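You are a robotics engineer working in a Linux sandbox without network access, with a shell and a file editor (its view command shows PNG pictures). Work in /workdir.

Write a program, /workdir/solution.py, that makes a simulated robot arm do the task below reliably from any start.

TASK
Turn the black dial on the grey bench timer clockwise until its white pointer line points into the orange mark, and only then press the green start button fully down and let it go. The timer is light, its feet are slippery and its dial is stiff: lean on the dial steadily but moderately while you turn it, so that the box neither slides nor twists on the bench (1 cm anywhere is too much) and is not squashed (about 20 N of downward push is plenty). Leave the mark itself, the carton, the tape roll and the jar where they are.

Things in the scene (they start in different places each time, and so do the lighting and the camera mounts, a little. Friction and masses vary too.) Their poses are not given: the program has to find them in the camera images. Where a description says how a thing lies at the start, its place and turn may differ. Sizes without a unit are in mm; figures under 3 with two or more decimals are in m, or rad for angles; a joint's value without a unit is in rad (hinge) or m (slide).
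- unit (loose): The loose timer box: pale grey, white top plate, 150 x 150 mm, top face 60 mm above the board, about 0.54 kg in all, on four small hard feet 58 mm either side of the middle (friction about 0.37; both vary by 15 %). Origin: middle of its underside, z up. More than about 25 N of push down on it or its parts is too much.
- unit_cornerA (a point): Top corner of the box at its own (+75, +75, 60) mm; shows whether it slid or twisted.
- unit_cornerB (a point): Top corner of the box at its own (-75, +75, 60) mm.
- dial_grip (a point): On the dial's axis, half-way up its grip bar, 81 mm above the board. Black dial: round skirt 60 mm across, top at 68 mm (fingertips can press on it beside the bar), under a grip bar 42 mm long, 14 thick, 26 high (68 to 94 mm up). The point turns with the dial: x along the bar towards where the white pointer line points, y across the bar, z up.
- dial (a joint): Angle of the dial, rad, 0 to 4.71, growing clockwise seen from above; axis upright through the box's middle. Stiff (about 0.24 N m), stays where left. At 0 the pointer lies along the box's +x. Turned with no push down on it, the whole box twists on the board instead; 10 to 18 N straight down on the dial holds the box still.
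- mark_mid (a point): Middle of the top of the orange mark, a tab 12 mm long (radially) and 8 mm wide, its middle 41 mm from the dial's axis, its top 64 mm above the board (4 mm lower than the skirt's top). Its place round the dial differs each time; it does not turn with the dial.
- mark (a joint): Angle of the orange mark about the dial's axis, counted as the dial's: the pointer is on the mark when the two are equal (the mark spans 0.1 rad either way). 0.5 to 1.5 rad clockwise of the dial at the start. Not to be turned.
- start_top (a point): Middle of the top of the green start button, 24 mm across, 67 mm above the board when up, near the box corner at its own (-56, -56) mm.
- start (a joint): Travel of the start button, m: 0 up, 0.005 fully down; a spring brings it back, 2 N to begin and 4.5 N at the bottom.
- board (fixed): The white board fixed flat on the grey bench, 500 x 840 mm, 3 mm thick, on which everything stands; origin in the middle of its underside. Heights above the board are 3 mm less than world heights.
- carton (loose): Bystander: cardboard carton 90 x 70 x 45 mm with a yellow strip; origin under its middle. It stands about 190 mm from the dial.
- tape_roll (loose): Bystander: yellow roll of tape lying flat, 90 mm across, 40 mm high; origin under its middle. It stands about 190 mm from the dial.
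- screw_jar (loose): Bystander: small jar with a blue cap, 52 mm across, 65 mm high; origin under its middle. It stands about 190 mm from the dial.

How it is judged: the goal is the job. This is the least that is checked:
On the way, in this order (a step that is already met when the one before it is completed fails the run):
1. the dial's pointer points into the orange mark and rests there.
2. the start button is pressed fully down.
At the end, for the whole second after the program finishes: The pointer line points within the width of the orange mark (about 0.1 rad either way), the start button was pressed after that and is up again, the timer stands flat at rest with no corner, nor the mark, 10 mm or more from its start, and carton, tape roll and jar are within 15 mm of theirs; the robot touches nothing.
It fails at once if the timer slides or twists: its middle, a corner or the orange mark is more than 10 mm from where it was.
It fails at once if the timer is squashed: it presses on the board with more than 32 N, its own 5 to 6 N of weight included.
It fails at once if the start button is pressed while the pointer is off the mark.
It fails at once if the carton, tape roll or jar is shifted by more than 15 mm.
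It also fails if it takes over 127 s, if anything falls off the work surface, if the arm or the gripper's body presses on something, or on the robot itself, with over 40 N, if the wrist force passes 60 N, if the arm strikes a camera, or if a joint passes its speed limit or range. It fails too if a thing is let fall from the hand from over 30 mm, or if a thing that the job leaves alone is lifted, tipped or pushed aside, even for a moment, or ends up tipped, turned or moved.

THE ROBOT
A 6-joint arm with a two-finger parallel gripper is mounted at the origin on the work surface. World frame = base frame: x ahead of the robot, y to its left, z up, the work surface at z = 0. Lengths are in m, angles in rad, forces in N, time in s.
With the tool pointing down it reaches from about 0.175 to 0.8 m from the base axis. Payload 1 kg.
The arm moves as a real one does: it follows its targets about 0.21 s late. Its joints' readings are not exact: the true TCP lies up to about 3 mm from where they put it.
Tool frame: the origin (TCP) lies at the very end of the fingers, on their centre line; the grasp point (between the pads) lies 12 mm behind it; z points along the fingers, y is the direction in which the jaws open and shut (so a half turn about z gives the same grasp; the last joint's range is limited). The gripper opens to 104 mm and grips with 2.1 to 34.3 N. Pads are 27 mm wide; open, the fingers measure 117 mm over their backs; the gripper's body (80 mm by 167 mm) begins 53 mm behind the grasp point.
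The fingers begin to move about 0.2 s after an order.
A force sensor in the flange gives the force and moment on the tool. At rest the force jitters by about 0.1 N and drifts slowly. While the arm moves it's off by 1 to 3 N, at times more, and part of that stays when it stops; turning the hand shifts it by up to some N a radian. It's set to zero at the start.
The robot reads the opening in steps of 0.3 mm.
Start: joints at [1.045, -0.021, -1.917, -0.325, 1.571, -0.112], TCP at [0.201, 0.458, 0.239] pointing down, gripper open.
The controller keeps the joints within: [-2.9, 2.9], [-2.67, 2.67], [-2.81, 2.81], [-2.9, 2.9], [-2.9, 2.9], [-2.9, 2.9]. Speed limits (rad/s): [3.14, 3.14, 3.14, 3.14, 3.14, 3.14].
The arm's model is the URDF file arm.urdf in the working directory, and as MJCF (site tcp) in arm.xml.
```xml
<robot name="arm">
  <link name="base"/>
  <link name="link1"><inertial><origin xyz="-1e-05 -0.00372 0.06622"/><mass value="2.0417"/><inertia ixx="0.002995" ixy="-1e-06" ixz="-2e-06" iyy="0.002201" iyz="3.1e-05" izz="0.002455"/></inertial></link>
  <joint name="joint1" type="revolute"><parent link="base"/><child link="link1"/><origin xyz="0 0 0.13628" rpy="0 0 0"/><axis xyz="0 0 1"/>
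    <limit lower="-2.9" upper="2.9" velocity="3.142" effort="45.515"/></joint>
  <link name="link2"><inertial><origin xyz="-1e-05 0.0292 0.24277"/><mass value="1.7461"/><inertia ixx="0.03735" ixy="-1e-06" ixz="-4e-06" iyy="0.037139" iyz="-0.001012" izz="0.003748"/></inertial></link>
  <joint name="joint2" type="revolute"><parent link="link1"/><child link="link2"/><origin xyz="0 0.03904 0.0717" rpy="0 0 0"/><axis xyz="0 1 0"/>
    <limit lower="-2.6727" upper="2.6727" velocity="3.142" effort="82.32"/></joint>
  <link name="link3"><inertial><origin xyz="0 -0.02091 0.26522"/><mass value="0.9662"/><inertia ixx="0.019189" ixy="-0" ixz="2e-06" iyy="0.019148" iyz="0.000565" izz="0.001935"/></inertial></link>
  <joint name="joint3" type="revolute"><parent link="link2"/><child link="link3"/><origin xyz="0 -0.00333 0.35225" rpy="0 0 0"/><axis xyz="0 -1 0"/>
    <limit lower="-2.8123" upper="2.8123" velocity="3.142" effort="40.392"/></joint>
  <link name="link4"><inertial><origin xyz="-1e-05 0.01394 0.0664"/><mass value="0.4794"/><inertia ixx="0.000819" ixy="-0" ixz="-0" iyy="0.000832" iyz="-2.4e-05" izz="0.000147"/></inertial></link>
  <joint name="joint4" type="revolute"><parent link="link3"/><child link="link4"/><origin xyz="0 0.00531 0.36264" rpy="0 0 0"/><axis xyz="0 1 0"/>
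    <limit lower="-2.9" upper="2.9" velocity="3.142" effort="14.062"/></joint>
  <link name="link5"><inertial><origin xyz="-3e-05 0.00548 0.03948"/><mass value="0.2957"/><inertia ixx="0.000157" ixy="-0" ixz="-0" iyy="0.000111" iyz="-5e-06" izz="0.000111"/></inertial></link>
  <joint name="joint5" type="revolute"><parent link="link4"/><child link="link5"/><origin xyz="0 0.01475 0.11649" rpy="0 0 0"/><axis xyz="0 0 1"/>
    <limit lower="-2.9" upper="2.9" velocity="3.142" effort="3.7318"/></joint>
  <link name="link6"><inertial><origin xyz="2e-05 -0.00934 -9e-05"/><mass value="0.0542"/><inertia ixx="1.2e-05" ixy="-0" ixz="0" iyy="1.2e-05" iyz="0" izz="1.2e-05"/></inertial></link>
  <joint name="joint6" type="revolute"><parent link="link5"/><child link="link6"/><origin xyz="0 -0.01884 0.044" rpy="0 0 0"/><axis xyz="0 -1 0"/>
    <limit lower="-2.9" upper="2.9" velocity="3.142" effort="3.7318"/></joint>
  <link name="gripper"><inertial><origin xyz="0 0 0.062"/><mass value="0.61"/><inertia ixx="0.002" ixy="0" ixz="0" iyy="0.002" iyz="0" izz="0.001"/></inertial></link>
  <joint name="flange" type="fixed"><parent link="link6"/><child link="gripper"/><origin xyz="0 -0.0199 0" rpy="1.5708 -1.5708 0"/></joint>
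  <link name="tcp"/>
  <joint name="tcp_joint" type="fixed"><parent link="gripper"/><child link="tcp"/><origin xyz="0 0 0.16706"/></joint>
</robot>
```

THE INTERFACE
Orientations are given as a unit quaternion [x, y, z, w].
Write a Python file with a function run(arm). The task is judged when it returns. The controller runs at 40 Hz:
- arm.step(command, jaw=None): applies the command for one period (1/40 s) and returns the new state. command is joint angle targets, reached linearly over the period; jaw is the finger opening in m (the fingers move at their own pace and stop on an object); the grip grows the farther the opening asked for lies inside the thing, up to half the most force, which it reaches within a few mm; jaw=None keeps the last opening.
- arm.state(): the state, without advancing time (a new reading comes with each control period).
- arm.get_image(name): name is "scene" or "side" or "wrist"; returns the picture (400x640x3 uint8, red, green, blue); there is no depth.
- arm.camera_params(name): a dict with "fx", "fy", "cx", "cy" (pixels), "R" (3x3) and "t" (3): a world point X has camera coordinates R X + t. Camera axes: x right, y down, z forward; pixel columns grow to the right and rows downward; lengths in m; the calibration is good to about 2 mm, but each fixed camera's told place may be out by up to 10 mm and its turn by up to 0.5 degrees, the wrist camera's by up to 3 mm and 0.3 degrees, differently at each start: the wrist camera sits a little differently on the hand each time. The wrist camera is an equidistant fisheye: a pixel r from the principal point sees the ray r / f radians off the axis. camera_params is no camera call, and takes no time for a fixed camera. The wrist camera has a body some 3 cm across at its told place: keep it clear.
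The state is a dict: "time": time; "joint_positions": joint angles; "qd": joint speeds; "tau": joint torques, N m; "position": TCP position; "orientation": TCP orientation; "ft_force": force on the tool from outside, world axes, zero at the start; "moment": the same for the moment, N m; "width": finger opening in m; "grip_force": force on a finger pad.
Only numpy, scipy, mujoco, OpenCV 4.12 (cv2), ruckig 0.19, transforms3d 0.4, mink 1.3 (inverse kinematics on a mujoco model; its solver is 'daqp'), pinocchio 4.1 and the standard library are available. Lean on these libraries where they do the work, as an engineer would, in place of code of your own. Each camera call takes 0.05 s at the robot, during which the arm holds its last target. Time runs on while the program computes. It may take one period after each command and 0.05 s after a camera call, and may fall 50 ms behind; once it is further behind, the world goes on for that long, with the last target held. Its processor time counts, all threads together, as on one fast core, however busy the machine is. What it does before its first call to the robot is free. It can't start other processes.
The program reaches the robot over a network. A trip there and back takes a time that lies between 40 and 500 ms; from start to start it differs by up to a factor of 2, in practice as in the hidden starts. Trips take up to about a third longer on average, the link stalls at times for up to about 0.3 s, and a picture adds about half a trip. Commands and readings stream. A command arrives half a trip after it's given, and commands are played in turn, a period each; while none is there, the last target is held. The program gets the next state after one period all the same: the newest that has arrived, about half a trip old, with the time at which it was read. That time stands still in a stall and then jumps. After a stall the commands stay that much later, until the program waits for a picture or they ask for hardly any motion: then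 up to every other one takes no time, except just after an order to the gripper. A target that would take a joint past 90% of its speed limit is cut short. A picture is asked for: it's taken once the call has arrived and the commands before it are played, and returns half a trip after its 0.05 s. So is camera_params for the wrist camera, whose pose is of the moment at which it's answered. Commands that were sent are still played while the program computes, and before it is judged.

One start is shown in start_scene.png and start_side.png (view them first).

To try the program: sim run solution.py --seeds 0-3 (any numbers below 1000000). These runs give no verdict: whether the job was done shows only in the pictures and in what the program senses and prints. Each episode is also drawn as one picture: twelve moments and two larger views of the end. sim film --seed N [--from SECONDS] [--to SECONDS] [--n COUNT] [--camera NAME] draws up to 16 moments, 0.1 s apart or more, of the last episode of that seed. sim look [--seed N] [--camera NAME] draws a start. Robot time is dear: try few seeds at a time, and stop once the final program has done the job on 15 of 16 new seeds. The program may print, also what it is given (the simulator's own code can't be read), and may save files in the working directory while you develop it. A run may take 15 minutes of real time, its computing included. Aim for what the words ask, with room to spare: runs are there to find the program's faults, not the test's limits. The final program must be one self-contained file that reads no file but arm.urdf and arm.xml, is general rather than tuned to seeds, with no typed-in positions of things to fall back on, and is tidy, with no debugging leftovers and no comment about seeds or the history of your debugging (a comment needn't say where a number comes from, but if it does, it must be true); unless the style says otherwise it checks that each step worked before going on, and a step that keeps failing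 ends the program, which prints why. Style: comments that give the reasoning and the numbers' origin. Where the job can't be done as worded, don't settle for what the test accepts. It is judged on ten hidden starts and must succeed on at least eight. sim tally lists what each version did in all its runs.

View /workdir/start_scene.png

View /workdir/start_side.png

```bash
cd /workdir; ls -la; cat arm.xml; sim --help; sim run --help; sim look --help; nproc
```

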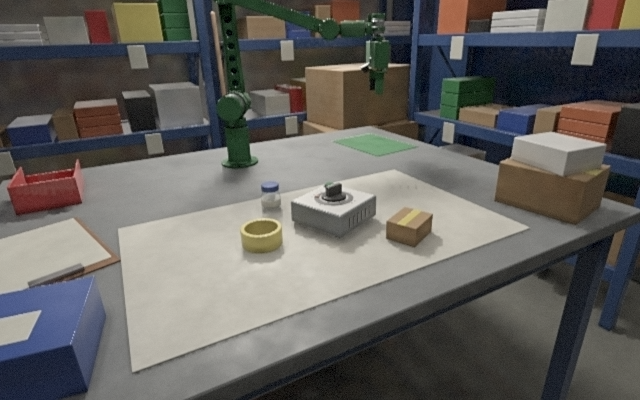

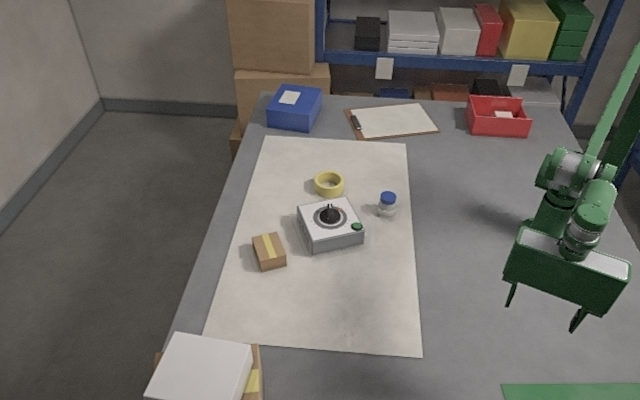

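```text
total 712
drwxr-xr-x  3 agent agent   4096 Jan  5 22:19 .
drwxr-xr-x 23 root  root    4096 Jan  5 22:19 ..
-rw-r--r--  1 agent agent   3043 Jan  1  1970 arm.urdf
-rw-r--r--  1 agent agent   2084 Jan  1  1970 arm.xml
drwxr-xr-x  2 agent agent   4096 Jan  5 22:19 pics
-rw-r--r--  1 agent agent 377693 Jan  1  1970 start_scene.png
-rw-r--r--  1 agent agent 324186 Jan  1  1970 start_side.png
<mujoco model="arm">
  <compiler angle="radian" eulerseq="XYZ"/>
  <worldbody>
    <body name="link1" pos="0 0 0.13628" euler="0 0 0">
      <joint name="joint1" axis="0 0 1" range="-2.9 2.9" armature="0.184"/>
      <inertial pos="-1e-05 -0.00372 0.06622" mass="2.0417" fullinertia="0.002995 0.002201 0.002455 -1e-06 -2e-06 3.1e-05"/>
      <body name="link2" pos="0 0.03904 0.0717" euler="0 0 0">
        <joint name="joint2" axis="0 1 0" range="-2.6727 2.6727" armature="0.3"/>
        <inertial pos="-1e-05 0.0292 0.24277" mass="1.7461" fullinertia="0.03735 0.037139 0.003748 -1e-06 -4e-06 -0.001012"/>
        <body name="link3" pos="0 -0.00333 0.35225" euler="0 0 0">
          <joint name="joint3" axis="0 -1 0" range="-2.8123 2.8123" armature="0.105"/>
          <inertial pos="0 -0.02091 0.26522" mass="0.9662" fullinertia="0.019189 0.019148 0.001935 -0 2e-06 0.000565"/>
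          <body name="link4" pos="0 0.00531 0.36264" euler="0 0 0">
            <joint name="joint4" axis="0 1 0" range="-2.9 2.9" armature="0.0207"/>
            <inertial pos="-1e-05 0.01394 0.0664" mass="0.4794" fullinertia="0.000819 0.000832 0.000147 -0 -0 -2.4e-05"/>
            <body name="link5" pos="0 0.01475 0.11649" euler="0 0 0">
              <joint name="joint5" axis="0 0 1" range="-2.9 2.9" armature="0.00583"/>
              <inertial pos="-3e-05 0.00548 0.03948" mass="0.2957" fullinertia="0.000157 0.000111 0.000111 -0 -0 -5e-06"/>
              <body name="link6" pos="0 -0.01884 0.044" euler="0 0 0">
                <joint name="joint6" axis="0 -1 0" range="-2.9 2.9" armature="0.00248"/>
                <inertial pos="2e-05 -0.00934 -9e-05" mass="0.0542" fullinertia="1.2e-05 1.2e-05 1.2e-05 -0 0 0"/>
                <body name="gripper" pos="0 -0.0199 0" euler="1.5708 -1.5708 0">
                  <inertial pos="0 0 0.062" mass="0.61" diaginertia="0.002 0.002 0.001"/>
                  <site name="tcp" pos="0 0 0.16706"/>
                </body>
              </body>
            </body>
          </body>
        </body>
      </body>
    </body>
  </worldbody>
</mujoco>usage: sim [-h] {run,look,film,tally} ...

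positional arguments:
  {run,look,film,tally}

options:
  -h, --help            show this help message and exit
usage: sim run [-h] [--seeds SEEDS] [--film] program

positional arguments:
  program

options:
  -h, --help     show this help message and exit
  --seeds SEEDS
  --film
usage: sim look [-h] [--seed SEED] [--camera CAMERA]

options:
  -h, --help       show this help message and exit
  --seed SEED
  --camera CAMERA
4
```

```bash
cd /workdir; sim look --seed 0 --camera wrist; sim look --seed 1 --camera side; sim look --seed 2; sim look --seed 3 --camera side; ls pics; sim tally
```

```text
picture: /workdir/pics/look_1.png
picture: /workdir/pics/look_2.png
picture: /workdir/pics/look_3.png
picture: /workdir/pics/look_4.png
look_1.png
look_2.png
look_3.png
look_4.png
no runs yet
```

View /workdir/pics/look_1.png

View /workdir/pics/look_2.png

View /workdir/pics/look_3.png

View /workdir/pics/look_4.png

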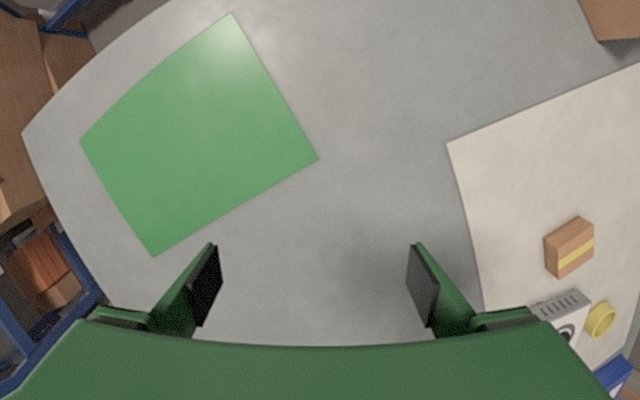

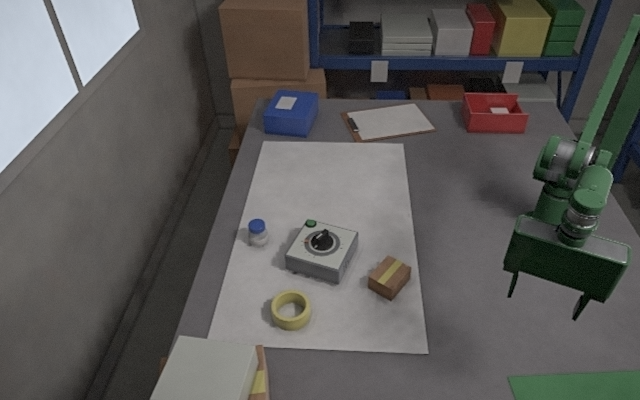

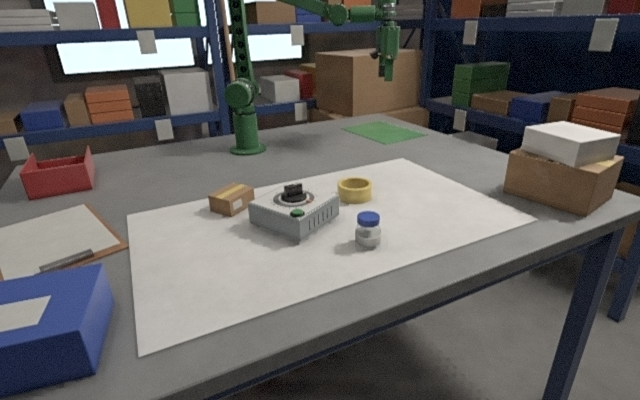

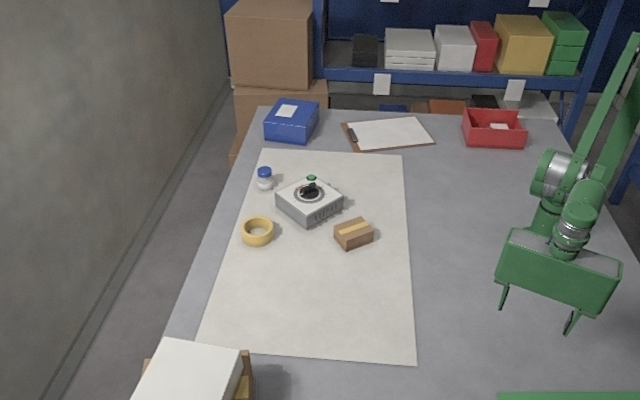

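```bash
cd /workdir; mkdir -p dev; cat > probe1.py <<'EOF'
import numpy as np, mujoco, cv2, pickle, time
from scipy.spatial.transform import Rotation as Rot
m=mujoco.MjModel.from_xml_path('arm.xml'); d=mujoco.MjData(m)
def fk(q):
    d.qpos[:]=q; mujoco.mj_kinematics(m,d); mujoco.mj_comPos(m,d)
    return d.site_xpos[0].copy(), d.site_xmat[0].reshape(3,3).copy()
def down(y):
    c,s=np.cos(y),np.sin(y); return np.array([[c,s,0],[s,-c,0],[0,0,-1.]])
def ik(p,R,q):
    q=np.array(q,float); J=np.zeros((6,6))
    for i in range(100):
        P,M=fk(q); e=np.r_[p-P,Rot.from_matrix(R@M.T).as_rotvec()]
        if np.abs(e).max()<1e-6: break
        mujoco.mj_jacSite(m,d,J[:3],J[3:],0); dq=np.linalg.solve(J,e); q+=dq*min(1,.2/np.abs(dq).max())
    return q
def run(arm):
    out=[]
    def snap(n):
        im=arm.get_image(n); c=arm.camera_params(n); s=arm.state(); out.append((n,im,c,s)); return im,c
    s=arm.state(); print(s); q=np.array(s['joint_positions'])
    for n in ('scene','side','wrist'):
        im,c=snap(n); print(n,c,-np.array(c['R']).T@np.array(c['t']),arm.state()['time'])
    P,M=fk(q); R=np.array(c['R']); print(M,'cam in tool',M.T@(-R.T@np.array(c['t'])-P),M.T@R.T)
    def go(p,y,T=2.5):
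        nonlocal q
        g=ik(np.array(p),down(y),q); n=int(T*40)
        for i in range(n):
            u=(i+1)/n; arm.step(q+(g-q)*(10*u**3-15*u**4+6*u**5))
        q=g
        for i in range(40): s=arm.step(q)
        print(p,y,q.round(3),(s['joint_positions']-q).round(4),np.round(s['position'],4),np.round(s['ft_force'],2),np.round(s['moment'],3),s['time'])
    y0=np.arctan2(M[1,0],M[0,0])-q[0]; print('y0',y0)
    go([.45,0,.28],y0); snap('wrist')
    go([.45,0,.18],y0); snap('wrist')
    pickle.dump(out,open('dev/p1_%d.pkl'%(time.time()*1000%1e9),'wb'))
EOF
sim run probe1.py --seeds 0-1; ls dev pics
```

```text
seed 0: ran (12.61 s)
  peaks (forces smoothed over 0.04 s; joint_speed as a share of its limit): {'wrist_N': 0.6, 'joint_speed': 0.28}
  printed:
    {'time': 0.0, 'joint_positions': array([ 1.0452066 , -0.02057772, -1.91651371, -0.32012212,  1.57239262,
           -0.11188708]), 'qd': array([ 6.57848511e-04, -5.46638688e-04, -1.08241415e-03, -6.35321430e-04,
           -1.28766816e-03,  3.33834764e-05]), 'tau': array([ 3.92105776e-03, -1.05559204e+01,  1.01377101e+01, -1.84983022e+00,
           -5.13713811e-03,  1.96596463e-03]), 'position': array([0.20025129, 0.4570678 , 0.23771088]), 'orientation': array([ 8.37256327e-01,  5.46804272e-01, -2.59960802e-03,  4.15902389e-04]), 'ft_force': array([0., 0., 0.]), 'moment': array([-5.79647586e-05, -8.15582672e-04,  4.93354440e-04]), 'grip_force': 0.0, 'width': 0.10374000000000001}
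    scene {'fx': 387.0165417347408, 'fy': 387.0165417347408, 'cx': 321.6071813181692, 'cy': 193.91757338416951, 'R': array([[ 0.46258821,  0.88655451,  0.0057669 ],
           [ 0.36763308, -0.18589711, -0.91120151],
           [-0.80675775,  0.42363117, -0.41192057]]), 't': array([-0.29216375, -0.15488908,  1.40989144])} [ 1.32953471 -0.36704831  0.44131301] 0.4583
    side {'fx': 473.7627841811981, 'fy': 473.7627841811981, 'cx': 323.0097798965517, 'cy': 203.23422333749988, 'R': array([[-0.99567261, -0.09105194,  0.01859032],
           [-0.07287725,  0.64091018, -0.76414858],
           [ 0.05766248, -0.76219662, -0.64477232]]), 't': array([0.62279499, 0.10186382, 1.31790494])} [0.5515298  0.99592383 0.91600976] 1.0667
    wrist {'fx': 309.70691628693146, 'fy': 309.70691628693146, 'cx': 319.94062519689203, 'cy': 199.09639375624587, 'R': array([[ 0.91577078, -0.4016887 , -0.00317136],
           [-0.38065402, -0.87028375,  0.31258391],
           [-0.12832141, -0.28504802, -0.94988486]]), 't': array([-0.00352279,  0.43423403,  0.54715736])} [0.23873101 0.53245788 0.38399075] 2.075
    [[ 0.40200002  0.91563134 -0.00390161]
     [ 0.91562703 -0.40201321 -0.00353791]
     [-0.00480792 -0.00215018 -0.99998613]] cam in tool [ 0.08379473  0.00461152 -0.14669469] [[ 3.58090497e-04 -9.51381136e-01 -3.08015917e-01]
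     [ 9.99999416e-01  6.54697221e-04 -8.59618880e-04]
     [ 1.01948235e-03 -3.08015429e-01  9.51380815e-01]]
    y0 0.11188456335190144
    [0.45, 0, 0.28] 0.11188456335190144 [-0.124 -0.201 -1.958 -0.187  1.571 -0.236] [ 0.0004  0.      0.      0.      0.0012 -0.    ] [4.5e-01 4.0e-04 2.8e-01] [ 7.11 -6.32 -0.14] [-0.234 -0.272 -0.085] 5.5667
    [0.45, 0, 0.18] 0.11188456335190144 [-0.124 -0.093 -2.161 -0.497  1.571 -0.236] [-0.  0.  0. -0. -0. -0.] [ 0.45 -0.    0.18] [ 7.61 -6.91  0.44] [-0.232 -0.257 -0.071] 10.1167
seed 1: ran (12.31 s)
  peaks (forces smoothed over 0.04 s; joint_speed as a share of its limit): {'wrist_N': 0.44, 'joint_speed': 0.27}
  printed:
    {'time': 0.0, 'joint_positions': array([ 1.04523215, -0.02055431, -1.91654935, -0.32014756,  1.57239984,
           -0.11181949]), 'qd': array([-1.75593784e-04,  4.08800041e-05, -9.04655273e-04, -1.83877536e-04,
            1.03154159e-03,  1.08499626e-03]), 'tau': array([ 4.99932332e-03, -1.05624407e+01,  1.01401711e+01, -1.84909179e+00,
            3.57463200e-04,  4.60742035e-03]), 'position': array([0.20023555, 0.45706887, 0.2376854 ]), 'orientation': array([ 8.37267795e-01,  5.46786630e-01, -2.61622488e-03,  4.20363764e-04]), 'ft_force': array([0., 0., 0.]), 'moment': array([0.00945307, 0.00630168, 0.00356202]), 'grip_force': 0.0, 'width': 0.10374000000000001}
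    scene {'fx': 387.0165417347408, 'fy': 387.0165417347408, 'cx': 321.6071813181692, 'cy': 193.91757338416951, 'R': array([[ 0.48604323,  0.87386788,  0.01081253],
           [ 0.33414827, -0.17439185, -0.92624641],
           [-0.80753137,  0.45380878, -0.37676342]]), 't': array([-0.314282  , -0.14364226,  1.40342058])} [ 1.33405859 -0.38729368  0.39910759] 0.3917
    side {'fx': 473.7627841811981, 'fy': 473.7627841811981, 'cx': 323.0097798965517, 'cy': 203.23422333749988, 'R': array([[-0.99817865, -0.0583726 , -0.01523247],
           [-0.02623024,  0.64732424, -0.76176329],
           [ 0.05432646, -0.75997629, -0.64767636]]), 't': array([0.623331  , 0.06989854, 1.34043458])} [0.55120809 1.00983693 0.93090881] 0.975
    wrist {'fx': 309.70691628693146, 'fy': 309.70691628693146, 'cx': 319.94062519689203, 'cy': 199.09639375624587, 'R': array([[ 0.91577084, -0.4016886 , -0.00316873],
           [-0.38065462, -0.87028333,  0.31258437],
           [-0.12831927, -0.28504946, -0.94988471]]), 't': array([-0.00352303,  0.43423381,  0.5471577 ])} [0.23873027 0.53245828 0.38399087] 1.9
    [[ 0.40203844  0.91561438 -0.00392463]
     [ 0.91560999 -0.40205179 -0.00356347]
     [-0.00484067 -0.00216077 -0.99998595]] cam in tool [ 0.08379544  0.00462036 -0.14672314] [[ 4.00316538e-04 -9.51391020e-01 -3.07985334e-01]
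     [ 9.99999414e-01  6.90701300e-04 -8.33840715e-04]
     [ 1.00603444e-03 -3.07984820e-01  9.51390739e-01]]
    y0 0.11181698737646895
    [0.45, 0, 0.28] 0.11181698737646895 [-0.124 -0.201 -1.958 -0.187  1.571 -0.236] [ 0.0003 -0.      0.     -0.      0.001  -0.0001] [4.5e-01 4.0e-04 2.8e-01] [-6.36 -0.13  0.15] [-0.007  0.015 -0.024] 5.375
    [0.45, 0, 0.18] 0.11181698737646895 [-0.124 -0.093 -2.161 -0.497  1.571 -0.236] [ 0.      0.      0.      0.     -0.0001 -0.    ] [ 0.45 -0.    0.18] [-6.33 -0.4   0.71] [-0.027  0.005 -0.033] 9.8833
seed 0 drawn, picture: /workdir/pics/film_2_0.png
seed 1 drawn, picture: /workdir/pics/film_2_1.png
2 run
dev:
p1_187617892.pkl
p1_187618377.pkl

pics:
film_2_0.png
film_2_1.png
look_1.png
look_2.png
look_3.png
look_4.png
```

```bash
cd /workdir; python -c "
import pickle,glob,cv2,numpy as np
rows=[]
for f in sorted(glob.glob('dev/p1*')):
    o=pickle.load(open(f,'rb')); rows.append(np.hstack([o[3][1],o[4][1]]))
cv2.imwrite('dev/v.png',np.vstack(rows)[...,::-1])"
```

View /workdir/dev/v.png

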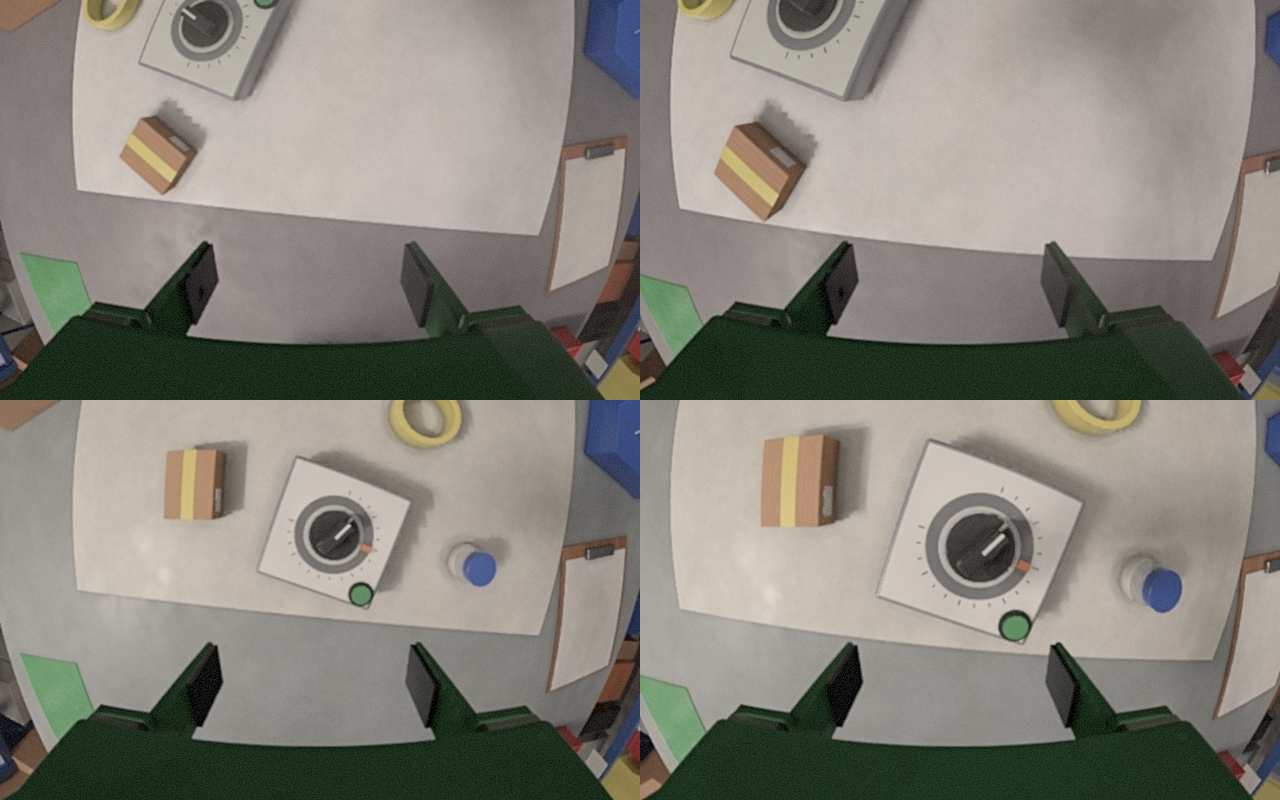

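```bash
cd /workdir; cat > dev/rect.py <<'EOF'
import pickle,glob,cv2,numpy as np
def proj(c,X):
    Y=X@c['R'].T+c['t']; r=np.hypot(Y[...,0],Y[...,1]); th=np.arctan2(r,Y[...,2])
    return (c['cx']+c['fx']*th*Y[...,0]/r).astype('f4'),(c['cy']+c['fy']*th*Y[...,1]/r).astype('f4')
def rect(im,c,ctr,z,half,n):
    g=np.linspace(half,-half,n); X=np.stack(np.broadcast_arrays(ctr[0]+g[:,None],ctr[1]+g[None],z),-1)
    return cv2.remap(im,*proj(c,X),cv2.INTER_CUBIC)
if __name__=='__main__':
    o=pickle.load(open(sorted(glob.glob('dev/p1*'))[1],'rb'))
    a=rect(o[4][1],o[4][2],(.495,-.015),.071,.11,800)
    b=cv2.resize(o[4][1][70:230,260:420],(800,800),interpolation=cv2.INTER_CUBIC)
    cv2.imwrite('dev/v.png',np.hstack([a,b])[...,::-1])
EOF
python dev/rect.py
```

View /workdir/dev/v.png

View /workdir/pics/film_2_0.png

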